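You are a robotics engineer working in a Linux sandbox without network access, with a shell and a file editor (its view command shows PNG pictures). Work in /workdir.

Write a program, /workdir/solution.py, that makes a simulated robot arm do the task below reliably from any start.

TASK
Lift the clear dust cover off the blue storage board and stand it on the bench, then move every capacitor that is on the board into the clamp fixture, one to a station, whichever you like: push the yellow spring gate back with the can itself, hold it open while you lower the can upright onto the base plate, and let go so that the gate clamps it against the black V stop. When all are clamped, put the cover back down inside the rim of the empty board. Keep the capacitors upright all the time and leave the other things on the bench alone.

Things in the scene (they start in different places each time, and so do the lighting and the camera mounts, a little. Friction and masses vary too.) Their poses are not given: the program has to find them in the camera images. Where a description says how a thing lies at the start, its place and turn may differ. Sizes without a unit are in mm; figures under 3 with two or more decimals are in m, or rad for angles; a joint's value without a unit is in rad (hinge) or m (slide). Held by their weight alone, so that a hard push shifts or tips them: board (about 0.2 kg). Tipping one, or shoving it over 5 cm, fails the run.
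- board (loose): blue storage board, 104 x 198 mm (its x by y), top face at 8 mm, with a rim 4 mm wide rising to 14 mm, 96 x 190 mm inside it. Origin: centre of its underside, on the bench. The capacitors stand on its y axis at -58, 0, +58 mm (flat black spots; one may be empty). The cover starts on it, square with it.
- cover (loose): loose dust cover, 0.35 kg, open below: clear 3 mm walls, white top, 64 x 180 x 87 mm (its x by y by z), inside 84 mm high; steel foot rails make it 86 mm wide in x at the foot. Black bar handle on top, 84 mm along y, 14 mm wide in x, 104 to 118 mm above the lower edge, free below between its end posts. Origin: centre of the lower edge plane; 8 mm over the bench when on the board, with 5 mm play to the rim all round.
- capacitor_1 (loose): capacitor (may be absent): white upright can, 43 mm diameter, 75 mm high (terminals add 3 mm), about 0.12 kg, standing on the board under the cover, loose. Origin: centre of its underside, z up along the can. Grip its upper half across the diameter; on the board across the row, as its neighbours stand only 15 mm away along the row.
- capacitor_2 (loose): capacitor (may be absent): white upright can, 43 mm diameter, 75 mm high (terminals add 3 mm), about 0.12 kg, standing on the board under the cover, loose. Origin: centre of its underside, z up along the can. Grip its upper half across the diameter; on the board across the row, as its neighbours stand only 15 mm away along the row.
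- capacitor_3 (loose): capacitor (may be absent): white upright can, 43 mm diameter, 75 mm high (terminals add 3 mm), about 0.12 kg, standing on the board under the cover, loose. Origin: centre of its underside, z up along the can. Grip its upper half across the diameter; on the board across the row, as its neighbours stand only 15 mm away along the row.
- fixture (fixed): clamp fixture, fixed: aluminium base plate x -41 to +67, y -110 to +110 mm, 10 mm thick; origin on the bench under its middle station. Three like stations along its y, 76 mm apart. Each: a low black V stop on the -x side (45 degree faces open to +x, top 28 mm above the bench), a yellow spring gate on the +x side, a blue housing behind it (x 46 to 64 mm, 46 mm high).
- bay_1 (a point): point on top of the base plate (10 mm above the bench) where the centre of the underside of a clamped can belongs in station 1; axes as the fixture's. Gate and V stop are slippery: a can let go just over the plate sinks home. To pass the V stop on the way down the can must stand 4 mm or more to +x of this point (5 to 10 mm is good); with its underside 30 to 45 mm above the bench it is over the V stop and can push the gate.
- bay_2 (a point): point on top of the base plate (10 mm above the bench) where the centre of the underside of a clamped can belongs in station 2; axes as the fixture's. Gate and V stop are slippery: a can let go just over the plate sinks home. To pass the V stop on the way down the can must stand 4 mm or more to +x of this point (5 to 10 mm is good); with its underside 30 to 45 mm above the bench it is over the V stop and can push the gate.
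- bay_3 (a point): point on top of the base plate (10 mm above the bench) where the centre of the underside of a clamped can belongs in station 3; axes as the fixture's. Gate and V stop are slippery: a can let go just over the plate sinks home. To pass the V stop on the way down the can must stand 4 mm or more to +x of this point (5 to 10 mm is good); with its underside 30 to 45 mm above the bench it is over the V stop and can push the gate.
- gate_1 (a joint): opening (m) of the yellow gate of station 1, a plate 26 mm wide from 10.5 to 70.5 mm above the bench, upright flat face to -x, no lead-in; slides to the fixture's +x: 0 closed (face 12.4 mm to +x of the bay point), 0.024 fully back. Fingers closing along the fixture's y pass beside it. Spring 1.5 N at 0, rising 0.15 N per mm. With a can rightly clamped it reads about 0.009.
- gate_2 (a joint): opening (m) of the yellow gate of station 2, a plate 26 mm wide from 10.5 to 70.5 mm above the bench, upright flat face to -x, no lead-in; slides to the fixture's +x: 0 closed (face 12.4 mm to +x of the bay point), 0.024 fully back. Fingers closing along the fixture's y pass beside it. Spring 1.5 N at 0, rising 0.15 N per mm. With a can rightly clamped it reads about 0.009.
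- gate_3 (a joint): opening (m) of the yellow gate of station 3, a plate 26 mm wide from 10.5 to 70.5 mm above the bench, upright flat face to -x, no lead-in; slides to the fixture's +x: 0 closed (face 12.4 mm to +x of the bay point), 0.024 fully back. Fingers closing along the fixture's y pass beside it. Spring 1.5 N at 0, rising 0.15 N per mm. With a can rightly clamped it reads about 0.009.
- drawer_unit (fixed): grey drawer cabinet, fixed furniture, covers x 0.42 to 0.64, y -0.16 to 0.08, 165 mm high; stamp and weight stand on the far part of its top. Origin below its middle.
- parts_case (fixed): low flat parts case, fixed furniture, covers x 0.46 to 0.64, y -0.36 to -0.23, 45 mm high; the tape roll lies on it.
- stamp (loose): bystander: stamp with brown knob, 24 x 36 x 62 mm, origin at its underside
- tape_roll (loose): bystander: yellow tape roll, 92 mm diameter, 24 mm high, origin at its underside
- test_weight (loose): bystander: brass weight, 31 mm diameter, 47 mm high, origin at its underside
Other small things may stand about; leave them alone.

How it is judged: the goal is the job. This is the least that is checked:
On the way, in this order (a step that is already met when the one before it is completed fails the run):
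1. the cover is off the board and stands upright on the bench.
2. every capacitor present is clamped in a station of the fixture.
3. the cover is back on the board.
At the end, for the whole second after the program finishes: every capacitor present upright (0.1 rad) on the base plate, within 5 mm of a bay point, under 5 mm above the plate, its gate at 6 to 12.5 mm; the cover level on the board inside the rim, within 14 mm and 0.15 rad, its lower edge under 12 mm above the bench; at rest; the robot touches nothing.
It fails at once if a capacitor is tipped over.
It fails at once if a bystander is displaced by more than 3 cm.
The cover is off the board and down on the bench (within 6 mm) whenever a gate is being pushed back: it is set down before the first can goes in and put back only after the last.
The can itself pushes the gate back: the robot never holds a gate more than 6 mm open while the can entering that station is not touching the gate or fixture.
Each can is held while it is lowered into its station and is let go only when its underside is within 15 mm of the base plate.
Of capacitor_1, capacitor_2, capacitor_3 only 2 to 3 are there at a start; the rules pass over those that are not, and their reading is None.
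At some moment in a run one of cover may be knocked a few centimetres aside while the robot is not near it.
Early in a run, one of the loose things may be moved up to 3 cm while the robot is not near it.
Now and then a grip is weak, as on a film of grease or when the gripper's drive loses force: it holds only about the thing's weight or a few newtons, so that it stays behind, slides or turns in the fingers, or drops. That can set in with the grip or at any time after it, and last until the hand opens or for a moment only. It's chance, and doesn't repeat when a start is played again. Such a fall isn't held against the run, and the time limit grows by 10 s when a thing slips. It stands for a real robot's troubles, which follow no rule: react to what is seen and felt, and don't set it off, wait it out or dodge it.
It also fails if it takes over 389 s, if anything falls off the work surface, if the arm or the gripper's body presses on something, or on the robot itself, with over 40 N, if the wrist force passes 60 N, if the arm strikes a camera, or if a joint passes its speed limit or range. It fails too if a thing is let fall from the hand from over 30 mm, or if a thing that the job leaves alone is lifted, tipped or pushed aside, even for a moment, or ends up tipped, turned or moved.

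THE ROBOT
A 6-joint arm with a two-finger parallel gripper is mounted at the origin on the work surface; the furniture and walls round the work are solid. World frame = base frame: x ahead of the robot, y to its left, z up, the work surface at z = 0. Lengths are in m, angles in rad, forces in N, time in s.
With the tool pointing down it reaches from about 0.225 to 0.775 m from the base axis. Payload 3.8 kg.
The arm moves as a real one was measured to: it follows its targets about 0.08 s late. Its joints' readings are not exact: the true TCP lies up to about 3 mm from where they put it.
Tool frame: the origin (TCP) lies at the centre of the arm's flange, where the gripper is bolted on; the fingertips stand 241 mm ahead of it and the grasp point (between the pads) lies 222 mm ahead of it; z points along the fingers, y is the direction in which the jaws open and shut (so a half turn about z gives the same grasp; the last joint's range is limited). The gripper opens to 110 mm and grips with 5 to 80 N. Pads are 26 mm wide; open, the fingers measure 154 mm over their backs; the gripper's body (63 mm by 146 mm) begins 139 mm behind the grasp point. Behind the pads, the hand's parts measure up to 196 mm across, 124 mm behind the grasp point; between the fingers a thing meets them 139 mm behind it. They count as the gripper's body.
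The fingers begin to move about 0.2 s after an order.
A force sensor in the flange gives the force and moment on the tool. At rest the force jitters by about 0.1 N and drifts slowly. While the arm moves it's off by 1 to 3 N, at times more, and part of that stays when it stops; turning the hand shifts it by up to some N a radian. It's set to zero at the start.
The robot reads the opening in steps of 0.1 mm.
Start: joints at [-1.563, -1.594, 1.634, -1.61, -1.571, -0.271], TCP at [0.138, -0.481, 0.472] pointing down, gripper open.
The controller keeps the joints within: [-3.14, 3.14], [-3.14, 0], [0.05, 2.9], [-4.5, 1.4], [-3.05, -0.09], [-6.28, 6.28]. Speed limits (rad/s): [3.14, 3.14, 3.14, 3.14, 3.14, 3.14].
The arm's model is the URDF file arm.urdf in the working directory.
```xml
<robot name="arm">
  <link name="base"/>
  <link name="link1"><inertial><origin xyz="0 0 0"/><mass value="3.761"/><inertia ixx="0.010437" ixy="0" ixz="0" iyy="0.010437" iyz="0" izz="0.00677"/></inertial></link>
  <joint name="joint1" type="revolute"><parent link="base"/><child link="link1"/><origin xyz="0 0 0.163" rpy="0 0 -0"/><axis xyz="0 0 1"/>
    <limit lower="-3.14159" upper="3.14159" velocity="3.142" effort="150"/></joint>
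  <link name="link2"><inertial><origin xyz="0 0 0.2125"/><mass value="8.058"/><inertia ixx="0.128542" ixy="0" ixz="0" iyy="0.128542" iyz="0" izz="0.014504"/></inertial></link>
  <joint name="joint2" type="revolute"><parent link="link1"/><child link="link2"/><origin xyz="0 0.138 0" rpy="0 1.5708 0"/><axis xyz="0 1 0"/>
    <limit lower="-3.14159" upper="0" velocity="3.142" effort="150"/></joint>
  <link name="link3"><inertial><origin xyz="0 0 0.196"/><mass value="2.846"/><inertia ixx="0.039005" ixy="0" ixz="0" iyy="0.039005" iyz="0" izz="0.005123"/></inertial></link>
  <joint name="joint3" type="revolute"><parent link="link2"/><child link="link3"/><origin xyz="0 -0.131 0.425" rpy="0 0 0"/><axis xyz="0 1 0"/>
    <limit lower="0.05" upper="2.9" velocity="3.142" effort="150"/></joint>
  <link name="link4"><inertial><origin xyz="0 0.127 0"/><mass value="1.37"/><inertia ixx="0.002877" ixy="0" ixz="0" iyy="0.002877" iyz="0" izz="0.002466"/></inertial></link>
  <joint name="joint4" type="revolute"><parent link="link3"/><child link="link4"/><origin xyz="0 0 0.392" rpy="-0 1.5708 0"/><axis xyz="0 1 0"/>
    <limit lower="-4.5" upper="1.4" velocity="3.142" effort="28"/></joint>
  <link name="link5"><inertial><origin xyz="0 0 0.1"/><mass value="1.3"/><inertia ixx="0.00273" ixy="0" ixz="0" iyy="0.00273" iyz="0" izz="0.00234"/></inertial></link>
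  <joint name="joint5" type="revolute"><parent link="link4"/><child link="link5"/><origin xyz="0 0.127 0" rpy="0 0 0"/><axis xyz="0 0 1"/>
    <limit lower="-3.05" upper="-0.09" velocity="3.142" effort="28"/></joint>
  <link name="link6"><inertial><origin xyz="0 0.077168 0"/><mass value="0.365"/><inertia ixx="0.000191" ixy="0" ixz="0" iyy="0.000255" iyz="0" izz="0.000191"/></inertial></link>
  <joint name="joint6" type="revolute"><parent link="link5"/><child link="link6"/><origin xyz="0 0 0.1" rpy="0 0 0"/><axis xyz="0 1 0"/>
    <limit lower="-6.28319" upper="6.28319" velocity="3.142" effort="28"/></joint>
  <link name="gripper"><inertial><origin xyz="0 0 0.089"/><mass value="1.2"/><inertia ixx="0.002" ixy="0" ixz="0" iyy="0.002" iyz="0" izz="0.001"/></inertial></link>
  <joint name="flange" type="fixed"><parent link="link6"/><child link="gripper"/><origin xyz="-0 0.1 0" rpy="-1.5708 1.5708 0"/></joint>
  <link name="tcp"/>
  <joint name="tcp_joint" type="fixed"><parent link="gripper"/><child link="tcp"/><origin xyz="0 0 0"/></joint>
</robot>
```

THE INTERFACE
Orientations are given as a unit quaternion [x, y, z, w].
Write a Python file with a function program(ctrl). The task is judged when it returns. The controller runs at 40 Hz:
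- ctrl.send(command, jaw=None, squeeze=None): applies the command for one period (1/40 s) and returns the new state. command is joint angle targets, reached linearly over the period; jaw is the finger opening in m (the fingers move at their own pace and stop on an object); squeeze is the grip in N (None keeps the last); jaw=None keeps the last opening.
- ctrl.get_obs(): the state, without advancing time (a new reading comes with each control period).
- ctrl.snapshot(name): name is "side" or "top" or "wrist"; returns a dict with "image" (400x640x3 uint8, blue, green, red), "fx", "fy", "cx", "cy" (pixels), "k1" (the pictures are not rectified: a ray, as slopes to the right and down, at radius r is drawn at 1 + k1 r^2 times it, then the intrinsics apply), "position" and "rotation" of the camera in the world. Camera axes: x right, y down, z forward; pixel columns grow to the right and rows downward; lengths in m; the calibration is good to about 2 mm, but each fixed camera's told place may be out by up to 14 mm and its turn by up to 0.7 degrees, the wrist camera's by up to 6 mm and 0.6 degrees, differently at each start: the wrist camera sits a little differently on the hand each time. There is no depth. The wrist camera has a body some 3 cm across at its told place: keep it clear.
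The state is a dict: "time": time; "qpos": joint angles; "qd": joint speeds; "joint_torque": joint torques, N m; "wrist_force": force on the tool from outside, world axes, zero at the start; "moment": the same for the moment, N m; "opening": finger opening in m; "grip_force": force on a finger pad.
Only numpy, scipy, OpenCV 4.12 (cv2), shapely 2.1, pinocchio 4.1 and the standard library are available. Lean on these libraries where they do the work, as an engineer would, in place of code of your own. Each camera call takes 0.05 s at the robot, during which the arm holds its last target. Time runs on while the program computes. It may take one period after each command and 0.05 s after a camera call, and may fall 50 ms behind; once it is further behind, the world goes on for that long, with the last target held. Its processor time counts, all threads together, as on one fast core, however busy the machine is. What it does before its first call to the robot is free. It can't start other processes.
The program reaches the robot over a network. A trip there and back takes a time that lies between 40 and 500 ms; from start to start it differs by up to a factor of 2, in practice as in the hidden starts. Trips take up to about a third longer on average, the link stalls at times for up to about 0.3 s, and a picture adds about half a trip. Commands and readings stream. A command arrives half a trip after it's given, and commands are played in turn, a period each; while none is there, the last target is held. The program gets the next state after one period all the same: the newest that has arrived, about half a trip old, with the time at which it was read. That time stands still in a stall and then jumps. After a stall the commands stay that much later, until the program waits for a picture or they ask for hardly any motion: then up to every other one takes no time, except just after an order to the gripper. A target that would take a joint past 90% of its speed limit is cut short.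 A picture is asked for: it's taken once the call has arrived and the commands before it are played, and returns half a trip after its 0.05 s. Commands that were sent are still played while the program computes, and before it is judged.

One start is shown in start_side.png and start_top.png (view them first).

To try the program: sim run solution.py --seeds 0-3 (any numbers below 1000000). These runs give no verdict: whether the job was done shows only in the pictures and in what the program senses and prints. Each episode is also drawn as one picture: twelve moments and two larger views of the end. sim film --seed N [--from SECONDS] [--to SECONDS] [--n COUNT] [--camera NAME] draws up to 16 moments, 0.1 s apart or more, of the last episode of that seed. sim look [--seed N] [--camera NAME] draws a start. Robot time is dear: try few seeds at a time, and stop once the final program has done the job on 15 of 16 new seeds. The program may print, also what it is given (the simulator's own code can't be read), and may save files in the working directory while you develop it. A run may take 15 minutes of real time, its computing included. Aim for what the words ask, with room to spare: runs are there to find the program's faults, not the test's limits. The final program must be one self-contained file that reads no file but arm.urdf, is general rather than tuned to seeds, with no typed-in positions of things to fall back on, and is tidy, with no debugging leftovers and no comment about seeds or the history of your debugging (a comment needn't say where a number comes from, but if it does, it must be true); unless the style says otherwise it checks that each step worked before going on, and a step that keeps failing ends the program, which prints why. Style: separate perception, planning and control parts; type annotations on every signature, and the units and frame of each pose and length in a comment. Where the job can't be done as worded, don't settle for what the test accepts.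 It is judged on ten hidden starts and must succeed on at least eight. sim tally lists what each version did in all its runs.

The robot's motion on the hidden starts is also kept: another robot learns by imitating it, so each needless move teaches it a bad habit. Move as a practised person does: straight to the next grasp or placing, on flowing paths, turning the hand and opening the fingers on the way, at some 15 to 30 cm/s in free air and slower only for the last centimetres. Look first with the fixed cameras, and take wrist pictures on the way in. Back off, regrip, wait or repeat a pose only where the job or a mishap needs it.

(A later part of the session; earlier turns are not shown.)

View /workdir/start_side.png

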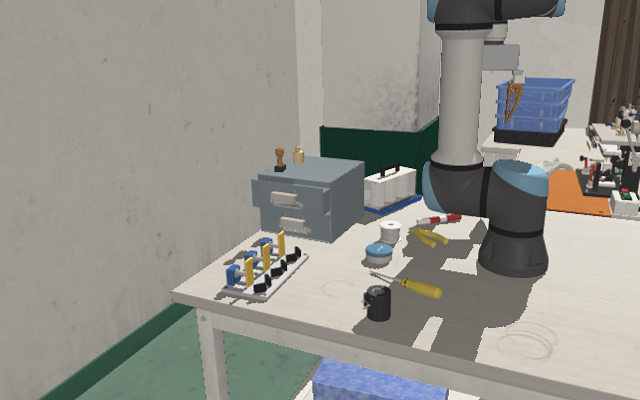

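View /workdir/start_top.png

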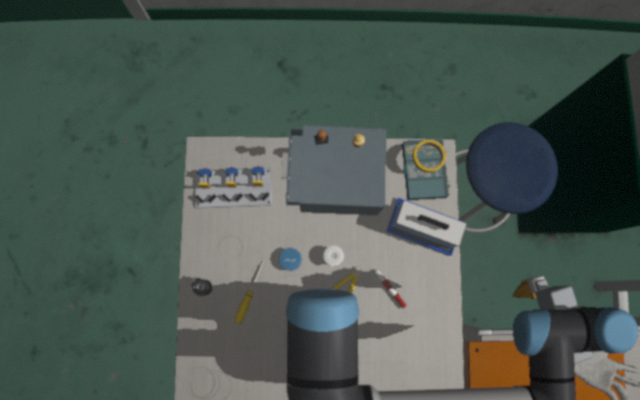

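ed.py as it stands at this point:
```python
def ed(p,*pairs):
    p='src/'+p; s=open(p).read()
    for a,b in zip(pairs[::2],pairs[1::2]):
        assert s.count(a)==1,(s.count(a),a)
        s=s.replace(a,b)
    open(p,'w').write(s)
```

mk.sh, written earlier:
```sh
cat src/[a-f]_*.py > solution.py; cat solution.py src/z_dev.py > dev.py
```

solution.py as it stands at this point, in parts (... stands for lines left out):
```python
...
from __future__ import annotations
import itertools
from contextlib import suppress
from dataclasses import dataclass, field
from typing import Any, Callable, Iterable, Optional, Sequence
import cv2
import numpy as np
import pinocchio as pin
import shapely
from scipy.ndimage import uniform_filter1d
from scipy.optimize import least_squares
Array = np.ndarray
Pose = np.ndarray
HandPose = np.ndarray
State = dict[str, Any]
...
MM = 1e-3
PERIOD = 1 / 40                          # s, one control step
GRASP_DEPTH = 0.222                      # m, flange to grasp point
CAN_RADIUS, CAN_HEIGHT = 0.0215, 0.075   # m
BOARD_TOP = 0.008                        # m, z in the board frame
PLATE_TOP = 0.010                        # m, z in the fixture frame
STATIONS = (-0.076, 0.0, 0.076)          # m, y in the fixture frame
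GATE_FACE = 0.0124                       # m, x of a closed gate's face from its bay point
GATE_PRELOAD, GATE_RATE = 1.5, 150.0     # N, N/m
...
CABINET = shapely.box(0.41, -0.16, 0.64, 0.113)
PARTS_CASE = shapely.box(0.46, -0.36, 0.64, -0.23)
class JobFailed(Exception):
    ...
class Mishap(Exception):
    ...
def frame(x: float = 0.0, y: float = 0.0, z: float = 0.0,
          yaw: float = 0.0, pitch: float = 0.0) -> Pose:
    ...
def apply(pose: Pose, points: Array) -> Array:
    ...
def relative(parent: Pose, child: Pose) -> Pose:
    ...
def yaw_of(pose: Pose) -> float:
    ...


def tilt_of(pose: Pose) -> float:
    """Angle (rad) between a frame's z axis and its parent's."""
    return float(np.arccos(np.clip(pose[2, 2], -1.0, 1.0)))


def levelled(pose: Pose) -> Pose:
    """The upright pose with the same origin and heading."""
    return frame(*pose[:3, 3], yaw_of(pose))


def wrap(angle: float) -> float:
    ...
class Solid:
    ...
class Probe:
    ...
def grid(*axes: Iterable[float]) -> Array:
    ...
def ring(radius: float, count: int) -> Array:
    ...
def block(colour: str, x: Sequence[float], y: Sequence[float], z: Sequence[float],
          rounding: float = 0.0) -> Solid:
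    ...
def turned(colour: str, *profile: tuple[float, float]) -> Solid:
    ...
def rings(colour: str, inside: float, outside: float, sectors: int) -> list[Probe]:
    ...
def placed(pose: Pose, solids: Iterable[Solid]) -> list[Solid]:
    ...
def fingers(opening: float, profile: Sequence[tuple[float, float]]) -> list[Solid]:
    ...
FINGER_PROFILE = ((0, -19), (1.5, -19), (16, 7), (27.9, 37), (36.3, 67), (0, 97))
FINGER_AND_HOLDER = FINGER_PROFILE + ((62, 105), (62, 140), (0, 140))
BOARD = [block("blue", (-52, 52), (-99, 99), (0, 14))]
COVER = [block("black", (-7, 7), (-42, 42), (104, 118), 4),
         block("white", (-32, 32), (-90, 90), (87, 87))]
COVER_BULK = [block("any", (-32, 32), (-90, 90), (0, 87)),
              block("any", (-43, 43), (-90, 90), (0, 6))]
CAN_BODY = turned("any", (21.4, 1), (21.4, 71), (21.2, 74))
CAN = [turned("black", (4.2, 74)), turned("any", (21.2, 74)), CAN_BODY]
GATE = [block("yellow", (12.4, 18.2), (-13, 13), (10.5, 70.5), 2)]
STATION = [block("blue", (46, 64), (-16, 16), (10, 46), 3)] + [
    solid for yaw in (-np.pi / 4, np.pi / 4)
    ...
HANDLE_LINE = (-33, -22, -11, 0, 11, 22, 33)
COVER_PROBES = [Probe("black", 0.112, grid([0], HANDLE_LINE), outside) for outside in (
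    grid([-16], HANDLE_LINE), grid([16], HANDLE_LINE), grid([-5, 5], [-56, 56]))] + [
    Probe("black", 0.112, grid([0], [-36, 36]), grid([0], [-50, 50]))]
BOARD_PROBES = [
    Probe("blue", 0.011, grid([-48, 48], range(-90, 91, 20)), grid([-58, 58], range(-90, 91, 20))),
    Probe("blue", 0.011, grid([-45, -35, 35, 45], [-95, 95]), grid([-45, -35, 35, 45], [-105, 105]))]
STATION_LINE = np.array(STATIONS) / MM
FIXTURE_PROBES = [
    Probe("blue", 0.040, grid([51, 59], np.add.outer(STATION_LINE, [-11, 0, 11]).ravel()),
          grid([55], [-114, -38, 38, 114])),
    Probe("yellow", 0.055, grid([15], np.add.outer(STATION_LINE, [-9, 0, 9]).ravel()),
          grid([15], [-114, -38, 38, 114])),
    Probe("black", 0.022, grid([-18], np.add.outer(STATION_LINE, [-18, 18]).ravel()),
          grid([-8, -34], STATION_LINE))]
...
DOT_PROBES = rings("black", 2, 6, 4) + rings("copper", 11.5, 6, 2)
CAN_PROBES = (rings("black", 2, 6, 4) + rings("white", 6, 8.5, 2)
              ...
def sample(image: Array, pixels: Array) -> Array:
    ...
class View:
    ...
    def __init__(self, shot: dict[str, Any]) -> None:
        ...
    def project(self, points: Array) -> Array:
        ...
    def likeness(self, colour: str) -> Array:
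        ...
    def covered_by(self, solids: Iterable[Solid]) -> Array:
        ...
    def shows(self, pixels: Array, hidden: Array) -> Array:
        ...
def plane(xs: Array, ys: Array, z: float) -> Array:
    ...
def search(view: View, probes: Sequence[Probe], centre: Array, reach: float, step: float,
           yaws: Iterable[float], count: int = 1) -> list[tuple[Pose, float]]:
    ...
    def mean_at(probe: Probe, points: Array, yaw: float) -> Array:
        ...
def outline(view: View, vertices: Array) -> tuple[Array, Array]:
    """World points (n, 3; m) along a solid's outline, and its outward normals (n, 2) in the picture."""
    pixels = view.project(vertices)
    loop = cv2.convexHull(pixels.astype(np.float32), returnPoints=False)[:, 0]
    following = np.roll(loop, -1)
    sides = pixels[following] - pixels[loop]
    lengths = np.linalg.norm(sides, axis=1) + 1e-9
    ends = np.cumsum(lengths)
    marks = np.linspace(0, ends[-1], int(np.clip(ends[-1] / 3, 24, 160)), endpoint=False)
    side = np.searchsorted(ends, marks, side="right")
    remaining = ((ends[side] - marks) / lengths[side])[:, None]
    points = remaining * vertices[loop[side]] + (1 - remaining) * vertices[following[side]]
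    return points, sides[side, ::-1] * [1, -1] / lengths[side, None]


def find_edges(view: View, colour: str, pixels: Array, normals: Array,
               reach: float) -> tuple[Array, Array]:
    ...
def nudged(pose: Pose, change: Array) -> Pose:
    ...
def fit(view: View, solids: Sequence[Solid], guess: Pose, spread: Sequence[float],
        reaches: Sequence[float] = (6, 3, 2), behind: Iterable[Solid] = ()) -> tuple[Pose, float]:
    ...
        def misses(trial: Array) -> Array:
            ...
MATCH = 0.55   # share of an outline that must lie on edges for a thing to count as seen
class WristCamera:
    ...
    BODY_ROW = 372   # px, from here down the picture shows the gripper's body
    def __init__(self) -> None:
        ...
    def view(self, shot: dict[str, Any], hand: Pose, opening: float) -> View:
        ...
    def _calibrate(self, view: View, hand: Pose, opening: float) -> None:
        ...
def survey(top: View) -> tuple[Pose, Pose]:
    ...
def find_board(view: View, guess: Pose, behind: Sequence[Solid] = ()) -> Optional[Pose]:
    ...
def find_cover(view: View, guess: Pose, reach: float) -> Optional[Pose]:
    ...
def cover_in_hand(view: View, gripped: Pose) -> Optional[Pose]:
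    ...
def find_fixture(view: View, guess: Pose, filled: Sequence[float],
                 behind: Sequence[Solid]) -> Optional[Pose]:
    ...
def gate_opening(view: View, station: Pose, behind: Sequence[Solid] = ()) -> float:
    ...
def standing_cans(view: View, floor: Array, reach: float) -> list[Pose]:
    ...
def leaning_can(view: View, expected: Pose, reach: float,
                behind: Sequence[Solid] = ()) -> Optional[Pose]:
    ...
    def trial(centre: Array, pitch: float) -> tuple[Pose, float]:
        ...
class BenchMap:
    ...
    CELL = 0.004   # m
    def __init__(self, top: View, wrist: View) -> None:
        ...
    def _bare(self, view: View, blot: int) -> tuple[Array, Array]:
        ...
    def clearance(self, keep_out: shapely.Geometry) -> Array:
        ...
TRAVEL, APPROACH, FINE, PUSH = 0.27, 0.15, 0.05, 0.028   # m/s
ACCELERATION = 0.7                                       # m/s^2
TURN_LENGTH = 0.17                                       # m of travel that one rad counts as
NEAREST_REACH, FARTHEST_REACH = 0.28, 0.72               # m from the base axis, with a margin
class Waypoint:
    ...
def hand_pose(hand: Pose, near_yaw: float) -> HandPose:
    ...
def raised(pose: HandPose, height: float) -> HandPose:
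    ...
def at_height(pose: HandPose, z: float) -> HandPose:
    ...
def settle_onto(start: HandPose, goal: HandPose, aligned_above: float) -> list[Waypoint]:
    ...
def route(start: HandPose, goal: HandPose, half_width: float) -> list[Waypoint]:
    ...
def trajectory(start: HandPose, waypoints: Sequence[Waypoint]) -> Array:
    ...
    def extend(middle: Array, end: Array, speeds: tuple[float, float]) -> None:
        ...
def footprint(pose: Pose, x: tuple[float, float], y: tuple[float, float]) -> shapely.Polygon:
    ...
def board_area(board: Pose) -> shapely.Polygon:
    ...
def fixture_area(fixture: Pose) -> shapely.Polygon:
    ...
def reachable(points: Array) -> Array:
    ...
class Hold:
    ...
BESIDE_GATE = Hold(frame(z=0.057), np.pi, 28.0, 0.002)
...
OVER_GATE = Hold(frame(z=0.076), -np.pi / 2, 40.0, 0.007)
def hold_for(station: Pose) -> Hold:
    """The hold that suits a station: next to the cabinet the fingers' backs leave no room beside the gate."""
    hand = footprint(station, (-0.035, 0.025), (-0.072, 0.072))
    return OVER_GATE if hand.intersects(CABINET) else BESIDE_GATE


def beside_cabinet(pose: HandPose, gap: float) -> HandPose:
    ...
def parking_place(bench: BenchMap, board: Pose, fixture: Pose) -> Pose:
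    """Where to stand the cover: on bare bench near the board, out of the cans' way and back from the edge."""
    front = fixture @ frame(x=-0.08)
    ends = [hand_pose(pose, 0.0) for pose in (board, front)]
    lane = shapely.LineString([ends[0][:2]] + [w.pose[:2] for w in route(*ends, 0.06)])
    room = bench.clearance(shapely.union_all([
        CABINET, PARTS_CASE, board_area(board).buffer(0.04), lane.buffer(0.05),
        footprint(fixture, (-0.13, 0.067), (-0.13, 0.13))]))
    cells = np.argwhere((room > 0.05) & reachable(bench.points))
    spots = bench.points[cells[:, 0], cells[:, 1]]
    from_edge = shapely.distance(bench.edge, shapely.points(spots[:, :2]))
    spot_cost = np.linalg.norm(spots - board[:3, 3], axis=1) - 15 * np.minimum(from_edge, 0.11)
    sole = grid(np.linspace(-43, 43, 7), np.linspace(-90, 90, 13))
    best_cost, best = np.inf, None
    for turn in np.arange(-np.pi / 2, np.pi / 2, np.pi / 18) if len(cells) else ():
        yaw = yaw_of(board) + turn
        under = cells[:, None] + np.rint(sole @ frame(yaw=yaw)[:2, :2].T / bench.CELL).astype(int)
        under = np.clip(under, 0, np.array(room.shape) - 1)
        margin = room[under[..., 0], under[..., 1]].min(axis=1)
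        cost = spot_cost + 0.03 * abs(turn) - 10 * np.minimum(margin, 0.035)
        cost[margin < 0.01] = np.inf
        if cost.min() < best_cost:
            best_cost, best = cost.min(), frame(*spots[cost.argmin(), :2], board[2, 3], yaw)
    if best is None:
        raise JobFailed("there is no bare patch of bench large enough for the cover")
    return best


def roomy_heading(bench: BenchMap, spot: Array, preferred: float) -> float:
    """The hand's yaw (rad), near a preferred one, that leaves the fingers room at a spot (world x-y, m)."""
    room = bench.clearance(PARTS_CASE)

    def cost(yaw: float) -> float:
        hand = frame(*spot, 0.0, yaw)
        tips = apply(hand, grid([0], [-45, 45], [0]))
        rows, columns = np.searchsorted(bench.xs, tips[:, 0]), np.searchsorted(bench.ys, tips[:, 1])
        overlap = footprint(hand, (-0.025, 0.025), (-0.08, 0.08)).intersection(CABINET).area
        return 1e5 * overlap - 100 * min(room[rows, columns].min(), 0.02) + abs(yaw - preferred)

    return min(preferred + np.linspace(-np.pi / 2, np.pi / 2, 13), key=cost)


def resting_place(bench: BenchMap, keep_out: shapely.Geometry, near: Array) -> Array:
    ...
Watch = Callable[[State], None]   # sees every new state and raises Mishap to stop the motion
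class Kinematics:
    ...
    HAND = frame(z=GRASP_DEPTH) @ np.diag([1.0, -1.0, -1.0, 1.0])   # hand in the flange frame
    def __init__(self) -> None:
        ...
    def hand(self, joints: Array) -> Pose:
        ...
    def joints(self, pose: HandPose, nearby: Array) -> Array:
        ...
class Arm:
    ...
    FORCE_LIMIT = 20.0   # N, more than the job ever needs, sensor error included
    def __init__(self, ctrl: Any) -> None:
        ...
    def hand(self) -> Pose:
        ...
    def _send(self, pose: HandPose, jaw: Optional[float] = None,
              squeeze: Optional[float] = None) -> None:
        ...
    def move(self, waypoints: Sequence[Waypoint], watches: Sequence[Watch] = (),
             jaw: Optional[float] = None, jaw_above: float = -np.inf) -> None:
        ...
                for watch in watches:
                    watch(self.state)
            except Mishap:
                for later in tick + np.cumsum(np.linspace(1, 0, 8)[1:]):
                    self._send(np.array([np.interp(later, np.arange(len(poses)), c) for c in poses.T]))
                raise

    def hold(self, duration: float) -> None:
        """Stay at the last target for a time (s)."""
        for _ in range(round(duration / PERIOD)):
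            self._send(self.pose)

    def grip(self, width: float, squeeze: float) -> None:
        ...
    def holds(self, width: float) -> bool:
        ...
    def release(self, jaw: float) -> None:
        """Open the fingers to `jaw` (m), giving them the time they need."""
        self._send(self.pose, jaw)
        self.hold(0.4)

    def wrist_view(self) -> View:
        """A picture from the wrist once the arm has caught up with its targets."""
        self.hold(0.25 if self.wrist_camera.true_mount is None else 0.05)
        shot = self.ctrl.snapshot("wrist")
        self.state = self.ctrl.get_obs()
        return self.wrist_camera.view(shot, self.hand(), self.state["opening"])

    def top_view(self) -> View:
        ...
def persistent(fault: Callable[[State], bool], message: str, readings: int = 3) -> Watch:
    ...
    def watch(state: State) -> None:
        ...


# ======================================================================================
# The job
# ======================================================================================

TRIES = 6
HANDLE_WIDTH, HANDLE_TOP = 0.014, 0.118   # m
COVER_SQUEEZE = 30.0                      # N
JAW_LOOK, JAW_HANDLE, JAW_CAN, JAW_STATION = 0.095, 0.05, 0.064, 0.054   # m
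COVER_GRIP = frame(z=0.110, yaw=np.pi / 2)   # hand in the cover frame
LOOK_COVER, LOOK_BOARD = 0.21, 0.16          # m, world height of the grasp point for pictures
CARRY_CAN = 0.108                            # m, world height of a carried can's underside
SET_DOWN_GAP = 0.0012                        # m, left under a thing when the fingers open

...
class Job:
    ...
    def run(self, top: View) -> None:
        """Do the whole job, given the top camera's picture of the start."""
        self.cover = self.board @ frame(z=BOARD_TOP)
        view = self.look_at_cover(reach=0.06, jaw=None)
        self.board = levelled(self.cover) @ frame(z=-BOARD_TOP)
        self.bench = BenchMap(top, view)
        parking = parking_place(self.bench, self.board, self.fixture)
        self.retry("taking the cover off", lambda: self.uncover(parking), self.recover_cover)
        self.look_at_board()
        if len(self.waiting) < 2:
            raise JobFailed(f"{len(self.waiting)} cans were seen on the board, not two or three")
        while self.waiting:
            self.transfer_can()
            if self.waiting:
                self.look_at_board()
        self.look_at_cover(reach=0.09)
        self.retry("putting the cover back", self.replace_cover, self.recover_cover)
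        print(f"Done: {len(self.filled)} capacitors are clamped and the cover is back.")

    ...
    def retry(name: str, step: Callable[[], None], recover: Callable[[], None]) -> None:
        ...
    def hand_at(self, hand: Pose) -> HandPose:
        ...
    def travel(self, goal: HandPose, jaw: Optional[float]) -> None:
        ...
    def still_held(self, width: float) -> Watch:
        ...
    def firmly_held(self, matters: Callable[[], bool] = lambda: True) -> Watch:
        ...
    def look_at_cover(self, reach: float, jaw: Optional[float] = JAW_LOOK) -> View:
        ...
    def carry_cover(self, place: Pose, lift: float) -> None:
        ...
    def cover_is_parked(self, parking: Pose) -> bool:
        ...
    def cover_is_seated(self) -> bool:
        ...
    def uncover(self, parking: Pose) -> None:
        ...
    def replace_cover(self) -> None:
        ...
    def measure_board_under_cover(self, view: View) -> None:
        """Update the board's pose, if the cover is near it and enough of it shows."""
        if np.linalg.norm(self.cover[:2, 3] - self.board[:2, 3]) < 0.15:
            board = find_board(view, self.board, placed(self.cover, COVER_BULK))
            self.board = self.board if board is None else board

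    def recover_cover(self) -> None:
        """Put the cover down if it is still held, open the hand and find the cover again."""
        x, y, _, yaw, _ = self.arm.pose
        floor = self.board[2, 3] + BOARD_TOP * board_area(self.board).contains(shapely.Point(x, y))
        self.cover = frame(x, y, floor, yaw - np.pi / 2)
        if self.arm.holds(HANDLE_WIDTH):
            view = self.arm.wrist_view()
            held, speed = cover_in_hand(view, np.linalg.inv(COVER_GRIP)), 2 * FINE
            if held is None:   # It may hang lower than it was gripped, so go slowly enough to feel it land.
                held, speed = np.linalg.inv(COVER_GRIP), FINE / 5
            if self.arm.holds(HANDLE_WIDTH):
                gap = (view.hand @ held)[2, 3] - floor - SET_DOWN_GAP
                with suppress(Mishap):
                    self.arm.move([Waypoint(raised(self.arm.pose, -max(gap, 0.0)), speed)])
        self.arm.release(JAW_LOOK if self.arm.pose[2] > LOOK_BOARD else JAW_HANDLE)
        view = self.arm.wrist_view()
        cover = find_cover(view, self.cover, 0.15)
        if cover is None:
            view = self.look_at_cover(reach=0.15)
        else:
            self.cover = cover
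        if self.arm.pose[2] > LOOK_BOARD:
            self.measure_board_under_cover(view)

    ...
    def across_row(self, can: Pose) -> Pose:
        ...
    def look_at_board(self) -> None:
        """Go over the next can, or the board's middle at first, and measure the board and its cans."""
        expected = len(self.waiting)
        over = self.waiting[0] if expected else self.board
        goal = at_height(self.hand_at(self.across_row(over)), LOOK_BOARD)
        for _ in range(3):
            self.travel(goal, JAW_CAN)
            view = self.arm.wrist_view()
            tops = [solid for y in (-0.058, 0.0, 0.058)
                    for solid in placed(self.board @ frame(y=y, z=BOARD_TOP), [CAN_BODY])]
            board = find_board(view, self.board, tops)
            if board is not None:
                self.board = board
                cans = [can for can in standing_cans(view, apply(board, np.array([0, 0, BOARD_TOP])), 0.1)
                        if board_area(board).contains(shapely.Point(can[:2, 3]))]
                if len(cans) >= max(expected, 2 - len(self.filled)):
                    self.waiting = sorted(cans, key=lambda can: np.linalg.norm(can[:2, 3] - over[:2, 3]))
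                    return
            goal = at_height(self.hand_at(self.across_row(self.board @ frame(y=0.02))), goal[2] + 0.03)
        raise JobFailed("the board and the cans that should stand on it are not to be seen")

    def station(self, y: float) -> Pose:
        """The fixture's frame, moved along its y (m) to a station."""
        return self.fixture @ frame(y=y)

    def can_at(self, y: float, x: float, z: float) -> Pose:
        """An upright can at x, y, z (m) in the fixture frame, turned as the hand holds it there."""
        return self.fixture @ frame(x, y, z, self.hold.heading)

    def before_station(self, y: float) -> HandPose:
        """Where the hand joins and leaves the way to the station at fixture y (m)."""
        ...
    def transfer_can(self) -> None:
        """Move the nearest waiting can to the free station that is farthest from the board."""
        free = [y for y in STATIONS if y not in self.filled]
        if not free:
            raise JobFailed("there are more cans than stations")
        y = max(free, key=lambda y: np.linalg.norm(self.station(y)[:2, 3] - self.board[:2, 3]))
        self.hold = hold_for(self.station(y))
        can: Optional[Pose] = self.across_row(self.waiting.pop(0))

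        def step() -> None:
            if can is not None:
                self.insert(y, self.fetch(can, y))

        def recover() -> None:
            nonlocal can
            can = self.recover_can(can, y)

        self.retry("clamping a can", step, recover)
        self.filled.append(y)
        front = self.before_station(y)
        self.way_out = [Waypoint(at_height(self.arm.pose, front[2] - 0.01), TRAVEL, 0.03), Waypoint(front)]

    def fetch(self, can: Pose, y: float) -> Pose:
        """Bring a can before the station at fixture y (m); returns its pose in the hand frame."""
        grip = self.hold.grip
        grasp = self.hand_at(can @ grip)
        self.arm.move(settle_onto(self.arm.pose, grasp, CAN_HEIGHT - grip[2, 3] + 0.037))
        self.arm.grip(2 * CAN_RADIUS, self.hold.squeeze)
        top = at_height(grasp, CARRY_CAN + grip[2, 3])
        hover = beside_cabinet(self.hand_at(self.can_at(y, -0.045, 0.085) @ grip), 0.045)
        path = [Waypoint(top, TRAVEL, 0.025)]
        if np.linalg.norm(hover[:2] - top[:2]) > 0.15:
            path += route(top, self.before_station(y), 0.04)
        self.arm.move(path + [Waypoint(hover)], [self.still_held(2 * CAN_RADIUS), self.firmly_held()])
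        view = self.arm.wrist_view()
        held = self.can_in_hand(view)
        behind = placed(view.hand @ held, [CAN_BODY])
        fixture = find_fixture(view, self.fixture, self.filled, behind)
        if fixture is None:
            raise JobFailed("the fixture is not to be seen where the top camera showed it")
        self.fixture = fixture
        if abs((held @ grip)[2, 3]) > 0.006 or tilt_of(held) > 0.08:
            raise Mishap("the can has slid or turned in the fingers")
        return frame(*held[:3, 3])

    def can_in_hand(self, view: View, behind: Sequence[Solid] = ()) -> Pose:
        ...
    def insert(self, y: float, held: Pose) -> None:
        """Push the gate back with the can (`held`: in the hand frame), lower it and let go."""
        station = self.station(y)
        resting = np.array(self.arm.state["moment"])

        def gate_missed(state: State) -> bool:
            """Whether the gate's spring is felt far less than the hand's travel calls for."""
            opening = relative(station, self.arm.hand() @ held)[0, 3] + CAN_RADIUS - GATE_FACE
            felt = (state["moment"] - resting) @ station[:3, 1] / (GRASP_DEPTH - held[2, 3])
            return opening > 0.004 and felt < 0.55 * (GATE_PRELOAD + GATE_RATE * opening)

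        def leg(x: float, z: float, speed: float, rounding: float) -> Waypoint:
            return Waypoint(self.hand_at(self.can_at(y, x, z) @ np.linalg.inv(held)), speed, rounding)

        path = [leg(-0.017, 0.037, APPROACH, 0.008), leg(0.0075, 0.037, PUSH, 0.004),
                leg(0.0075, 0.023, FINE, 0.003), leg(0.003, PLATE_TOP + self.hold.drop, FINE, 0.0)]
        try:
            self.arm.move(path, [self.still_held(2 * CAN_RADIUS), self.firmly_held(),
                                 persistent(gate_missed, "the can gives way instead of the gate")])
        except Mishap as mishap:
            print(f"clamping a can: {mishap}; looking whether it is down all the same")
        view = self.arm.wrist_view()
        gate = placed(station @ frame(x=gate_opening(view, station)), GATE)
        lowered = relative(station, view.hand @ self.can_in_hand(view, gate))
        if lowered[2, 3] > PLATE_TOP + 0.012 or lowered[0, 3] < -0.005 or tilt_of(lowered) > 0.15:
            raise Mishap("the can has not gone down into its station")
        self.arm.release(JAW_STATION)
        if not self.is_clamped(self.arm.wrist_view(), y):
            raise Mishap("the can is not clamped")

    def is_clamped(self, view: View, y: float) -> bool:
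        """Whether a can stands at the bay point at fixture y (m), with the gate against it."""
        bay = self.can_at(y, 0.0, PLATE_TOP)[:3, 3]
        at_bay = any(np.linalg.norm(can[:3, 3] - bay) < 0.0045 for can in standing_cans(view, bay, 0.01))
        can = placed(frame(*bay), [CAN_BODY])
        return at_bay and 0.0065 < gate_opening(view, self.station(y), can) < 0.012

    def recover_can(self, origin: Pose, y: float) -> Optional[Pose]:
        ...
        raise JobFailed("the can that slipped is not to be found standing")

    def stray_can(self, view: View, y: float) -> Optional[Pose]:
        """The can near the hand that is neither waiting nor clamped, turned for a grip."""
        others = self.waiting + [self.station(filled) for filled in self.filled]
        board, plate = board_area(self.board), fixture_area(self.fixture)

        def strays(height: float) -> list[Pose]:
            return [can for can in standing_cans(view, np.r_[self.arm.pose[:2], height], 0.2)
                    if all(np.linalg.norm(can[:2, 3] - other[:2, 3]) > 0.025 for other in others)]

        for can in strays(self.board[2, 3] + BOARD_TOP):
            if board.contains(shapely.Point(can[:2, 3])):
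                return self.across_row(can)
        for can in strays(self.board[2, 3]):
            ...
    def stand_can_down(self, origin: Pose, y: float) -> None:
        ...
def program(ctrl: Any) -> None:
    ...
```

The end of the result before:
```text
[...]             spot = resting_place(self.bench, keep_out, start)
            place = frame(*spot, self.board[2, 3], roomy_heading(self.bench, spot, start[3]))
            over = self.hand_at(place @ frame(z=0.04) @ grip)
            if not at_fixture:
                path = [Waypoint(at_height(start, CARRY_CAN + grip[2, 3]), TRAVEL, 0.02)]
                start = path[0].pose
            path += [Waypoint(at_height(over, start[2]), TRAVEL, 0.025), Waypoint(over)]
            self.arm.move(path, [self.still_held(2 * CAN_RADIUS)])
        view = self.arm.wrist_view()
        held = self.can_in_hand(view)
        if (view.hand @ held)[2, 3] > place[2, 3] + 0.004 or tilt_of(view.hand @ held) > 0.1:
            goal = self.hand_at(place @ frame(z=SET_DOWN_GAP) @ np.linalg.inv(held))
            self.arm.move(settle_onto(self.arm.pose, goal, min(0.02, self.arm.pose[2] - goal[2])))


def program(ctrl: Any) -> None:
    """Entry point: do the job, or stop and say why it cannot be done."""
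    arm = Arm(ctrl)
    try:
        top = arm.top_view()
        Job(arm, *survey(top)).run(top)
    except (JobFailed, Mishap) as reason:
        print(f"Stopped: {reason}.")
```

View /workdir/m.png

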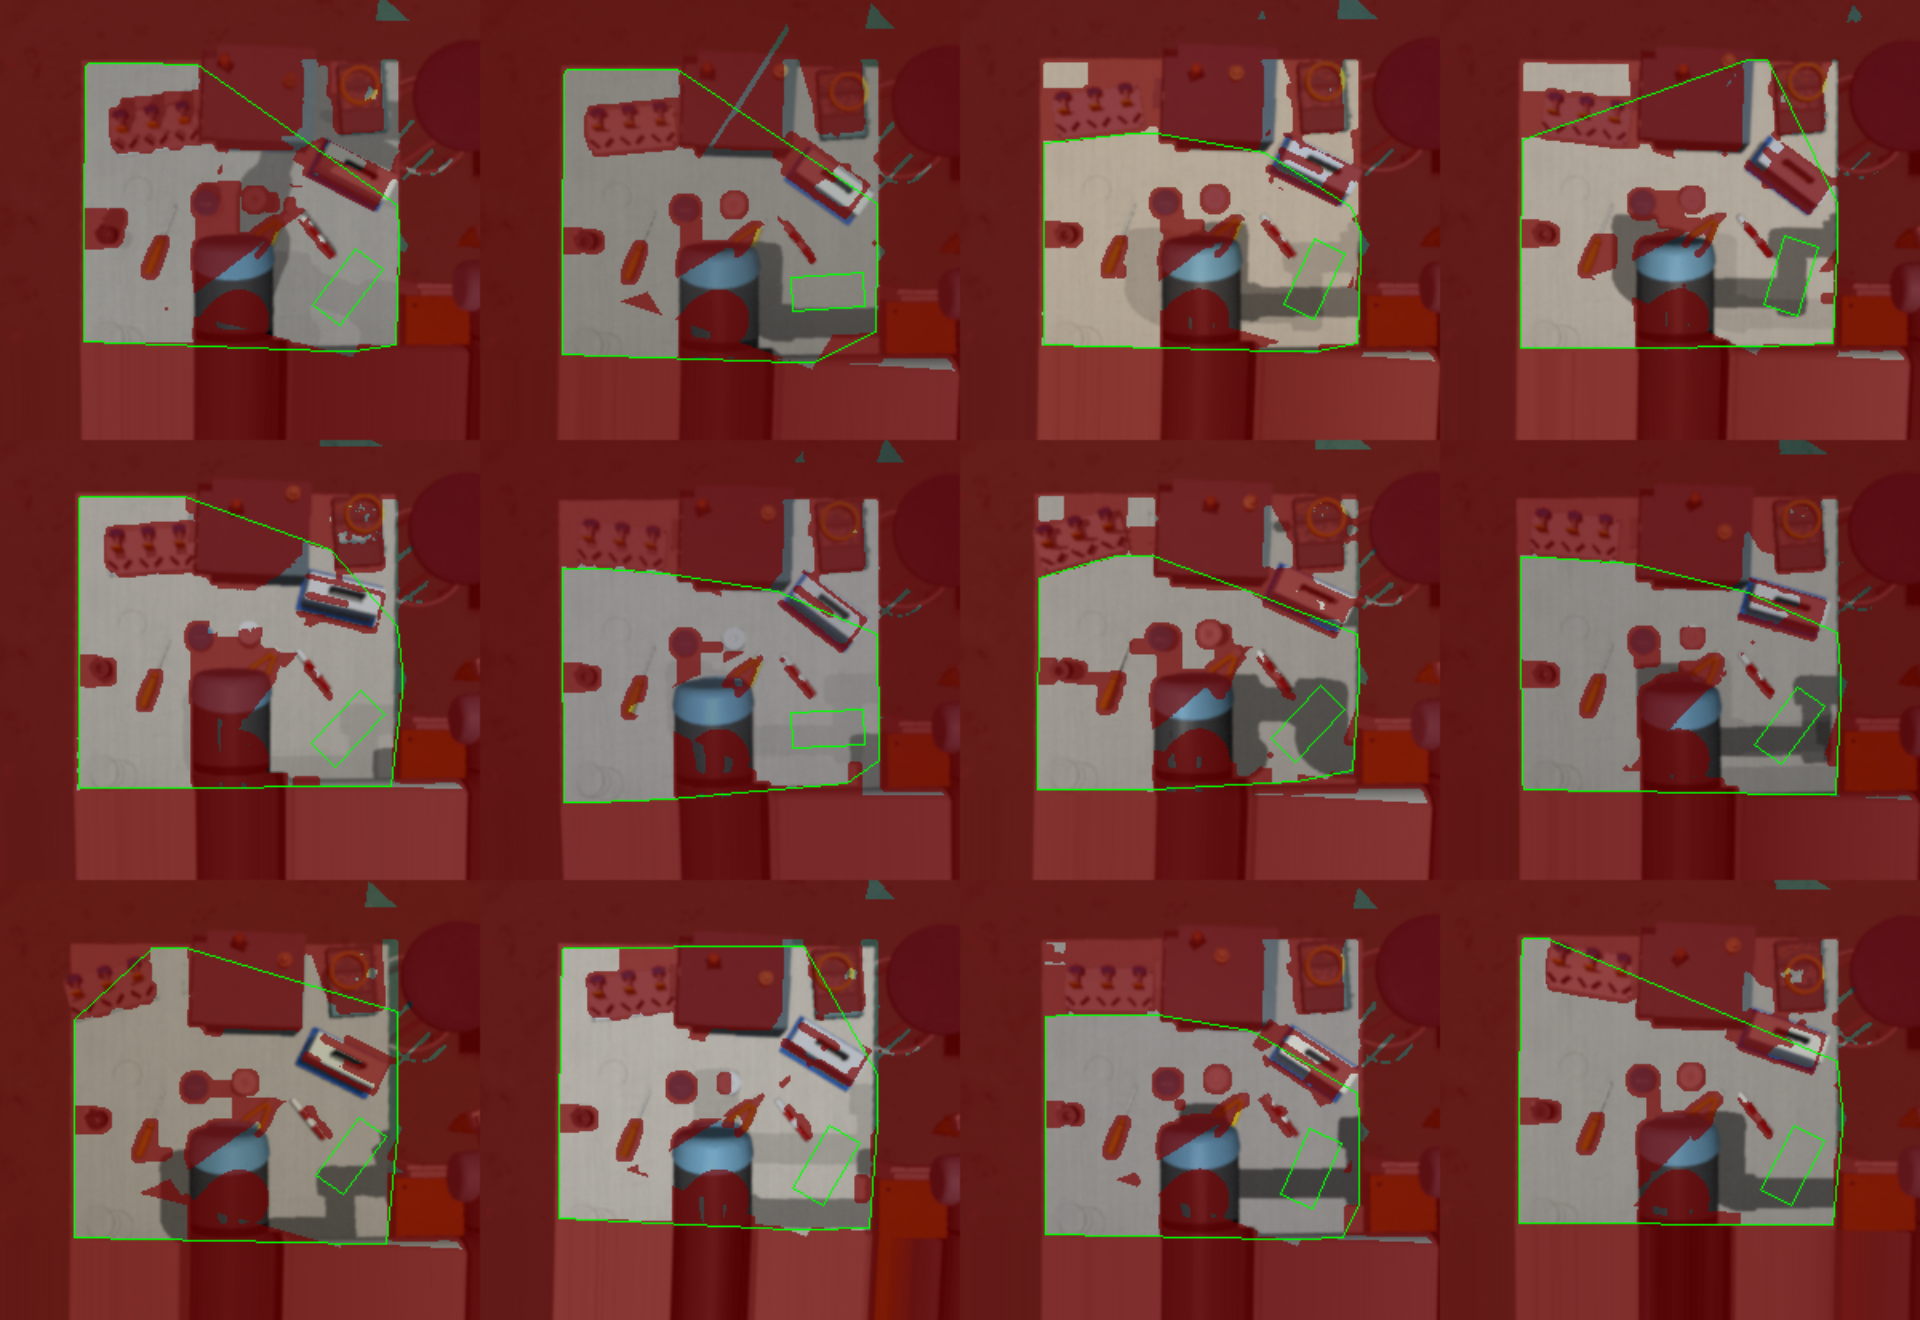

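```bash
cd /workdir; python3 - <<'E'
from ed import ed
import re
s=open('src/e_ctrl.py').read().replace('def hold(self','def wait(self').replace('self.hold(','self.wait('); open('src/e_ctrl.py','w').write(s)
s=open('src/f_job.py').read()
s=s.replace('def can_at(self, y: float, x: float, z: float)','def can_at(self, x: float, y: float, z: float)')
s=re.sub(r'self\.can_at\(y, ([^,]+), ',r'self.can_at(\1, y, ',s); open('src/f_job.py','w').write(s)
ed('f_job.py','HANDLE_WIDTH, HANDLE_TOP = 0.014, 0.118   # m\nCOVER_SQUEEZE = 30.0                      # N','HANDLE_WIDTH = 0.014                         # m\nCOVER_SQUEEZE = 30.0                         # N',
'0.054   # m\n','0.054   # m, finger openings\n',
'''        if len(self.waiting) < 2:
            raise JobFailed(f"{len(self.waiting)} cans were seen on the board, not two or three")
''','',
'''        if np.linalg.norm(hover[:2] - top[:2]) > 0.15:''','''        if np.linalg.norm(hover[:2] - top[:2]) > 0.15 or top[1] < CABINET.bounds[3] + 0.045:''',
'''        def leg(x: float, z: float, speed: float, rounding: float) -> Waypoint:
''','''        def leg(x: float, z: float, speed: float, rounding: float) -> Waypoint:
            """A waypoint that has the can's underside at x, z (m) in the fixture frame."""
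''','''        path = [leg(-0.017''','''        # Down in front of the gate, push it back, down past the V stop, and ease back towards that.
        path = [leg(-0.017''',
'''        def strays(height: float) -> list[Pose]:
''','''        def strays(height: float) -> list[Pose]:
            """Such cans that stand on a surface at a world height (m)."""
''',
'''            if held is None:   # It may hang lower than it was gripped, so go slowly enough to feel it land.
''','''            if held is None:   # It may have slid down, so go slowly enough to feel it land.
''',
'''        self.way_out = [Waypoint(at_height(self.arm.pose, front[2] - 0.01), TRAVEL, 0.03), Waypoint(front)]''','''        self.way_out = [Waypoint(at_height(self.arm.pose, front[2] - 0.01), TRAVEL, 0.03),
                        Waypoint(front)]''',
'''                cans = [can for can in standing_cans(view, apply(board, np.array([0, 0, BOARD_TOP])), 0.1)
''','''                cans = [can for can in standing_cans(view, (board @ frame(z=BOARD_TOP))[:3, 3], 0.1)
''',
'''                    self.waiting = sorted(cans, key=lambda can: np.linalg.norm(can[:2, 3] - over[:2, 3]))''','''                    self.waiting = sorted(cans, key=lambda can: apart(can, over))''',
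'np.linalg.norm(self.station(y)[:2, 3] - self.board[:2, 3]))','apart(self.station(y), self.board))',
'np.linalg.norm(self.cover[:2, 3] - self.board[:2, 3]) <','apart(self.cover, self.board) <',
'np.linalg.norm(can[:2, 3] - other[:2, 3]) >','apart(can, other) >',
'any(np.linalg.norm(can[:3, 3] - bay) < 0.0045 for can in standing_cans(view, bay, 0.01))','any(apart(can, bay) < 0.0045 for can in standing_cans(view, bay[:3, 3], 0.01))',
'bay = self.can_at(0.0, y, PLATE_TOP)[:3, 3]','bay = self.can_at(0.0, y, PLATE_TOP)',
'''        can = placed(frame(*bay), [CAN_BODY])
        return at_bay and 0.0065 < gate_opening(view, self.station(y), can) < 0.012''','''        return at_bay and 0.0065 < gate_opening(view, self.station(y), placed(bay, [CAN_BODY])) < 0.012''')
ed('a_head.py','def levelled(','''def apart(first: Pose, second: Pose) -> float:
    """Level distance (m) between the origins of two frames."""
    return float(np.linalg.norm(first[:2, 3] - second[:2, 3]))


def levelled(''')
ed('d_plan.py','''"""Where to stand the cover: on bare bench near the board, out of the cans' way and back from the edge."""''','''"""Where to stand the cover: on bare bench near the board, off the cans' way and the edge."""''',
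'''"""The hold that suits a station: next to the cabinet the fingers' backs leave no room beside the gate."""''','''"""The hold for a station: close to the cabinet the fingers have no room beside the gate."""''',
'''    """The hand's yaw (rad), near a preferred one, that leaves the fingers room at a spot (world x-y, m)."""''','''    """A hand yaw (rad) near the preferred one with room for the fingers at a spot (world x-y, m)."""''')
ed('b_perc.py','''    """World points (n, 3; m) along a solid's outline, and its outward normals (n, 2) in the picture."""''','''    """World points (n, 3; m) along a solid's outline, and its outward normals in the picture."""''')
E
sh mk.sh; grep -n "can_at(" solution.py; awk 'length>108{print FNR": "length}' solution.py; wc -l solution.py; sim run solution.py --seeds 200-203
```

```text
1124:    def can_at(self, x: float, y: float, z: float) -> Pose:
1130:        return beside_cabinet(self.hand_at(self.can_at(-0.09, y, 0.102) @ self.hold.grip), 0.07)
1162:        hover = beside_cabinet(self.hand_at(self.can_at(-0.045, y, 0.085) @ grip), 0.045)
1198:            return Waypoint(self.hand_at(self.can_at(x, y, z) @ np.linalg.inv(held)), speed, rounding)
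1219:        bay = self.can_at(0.0, y, PLATE_TOP)
1258:        return leaning_can(view, self.can_at(-0.015, y, PLATE_TOP + 0.009), 0.035)
1268:                start = beside_cabinet(self.hand_at(self.can_at(-0.05, y, 0.07) @ grip), 0.045)
1295 solution.py
seed 200: ran (53.63 s, 0.43 s of it while the program computed)
  peaks (forces smoothed over 0.04 s; joint_speed as a share of its limit): {'wrist_N': 5.89, 'joint_speed': 0.56}
  printed:
    taking the cover off: the cover is not seen where it was put
    Done: 2 capacitors are clamped and the cover is back.
seed 201: ran (50.28 s, 0.41 s of it while the program computed)
  peaks (forces smoothed over 0.04 s; joint_speed as a share of its limit): {'wrist_N': 5.45, 'joint_speed': 0.55}
  printed:
    taking the cover off: the cover is not seen where it was put
    Done: 2 capacitors are clamped and the cover is back.
seed 202: ran (62.28 s, 0.4 s of it while the program computed)
  peaks (forces smoothed over 0.04 s; joint_speed as a share of its limit): {'wrist_N': 7.47, 'joint_speed': 0.41}
  printed:
    Done: 3 capacitors are clamped and the cover is back.
seed 203: ran (75.08 s, 0.43 s of it while the program computed)
  peaks (forces smoothed over 0.04 s; joint_speed as a share of its limit): {'wrist_N': 34.36, 'joint_speed': 0.35}
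  printed:
    clamping a can: the grip lost its force
    putting the cover back: the grip lost its force
    Done: 3 capacitors are clamped and the cover is back.
seed 200 drawn, picture: /workdir/pics/film_28_200.png
seed 201 drawn, picture: /workdir/pics/film_28_201.png
seed 202 drawn, picture: /workdir/pics/film_28_202.png
seed 203 drawn, picture: /workdir/pics/film_28_203.png
4 run
```

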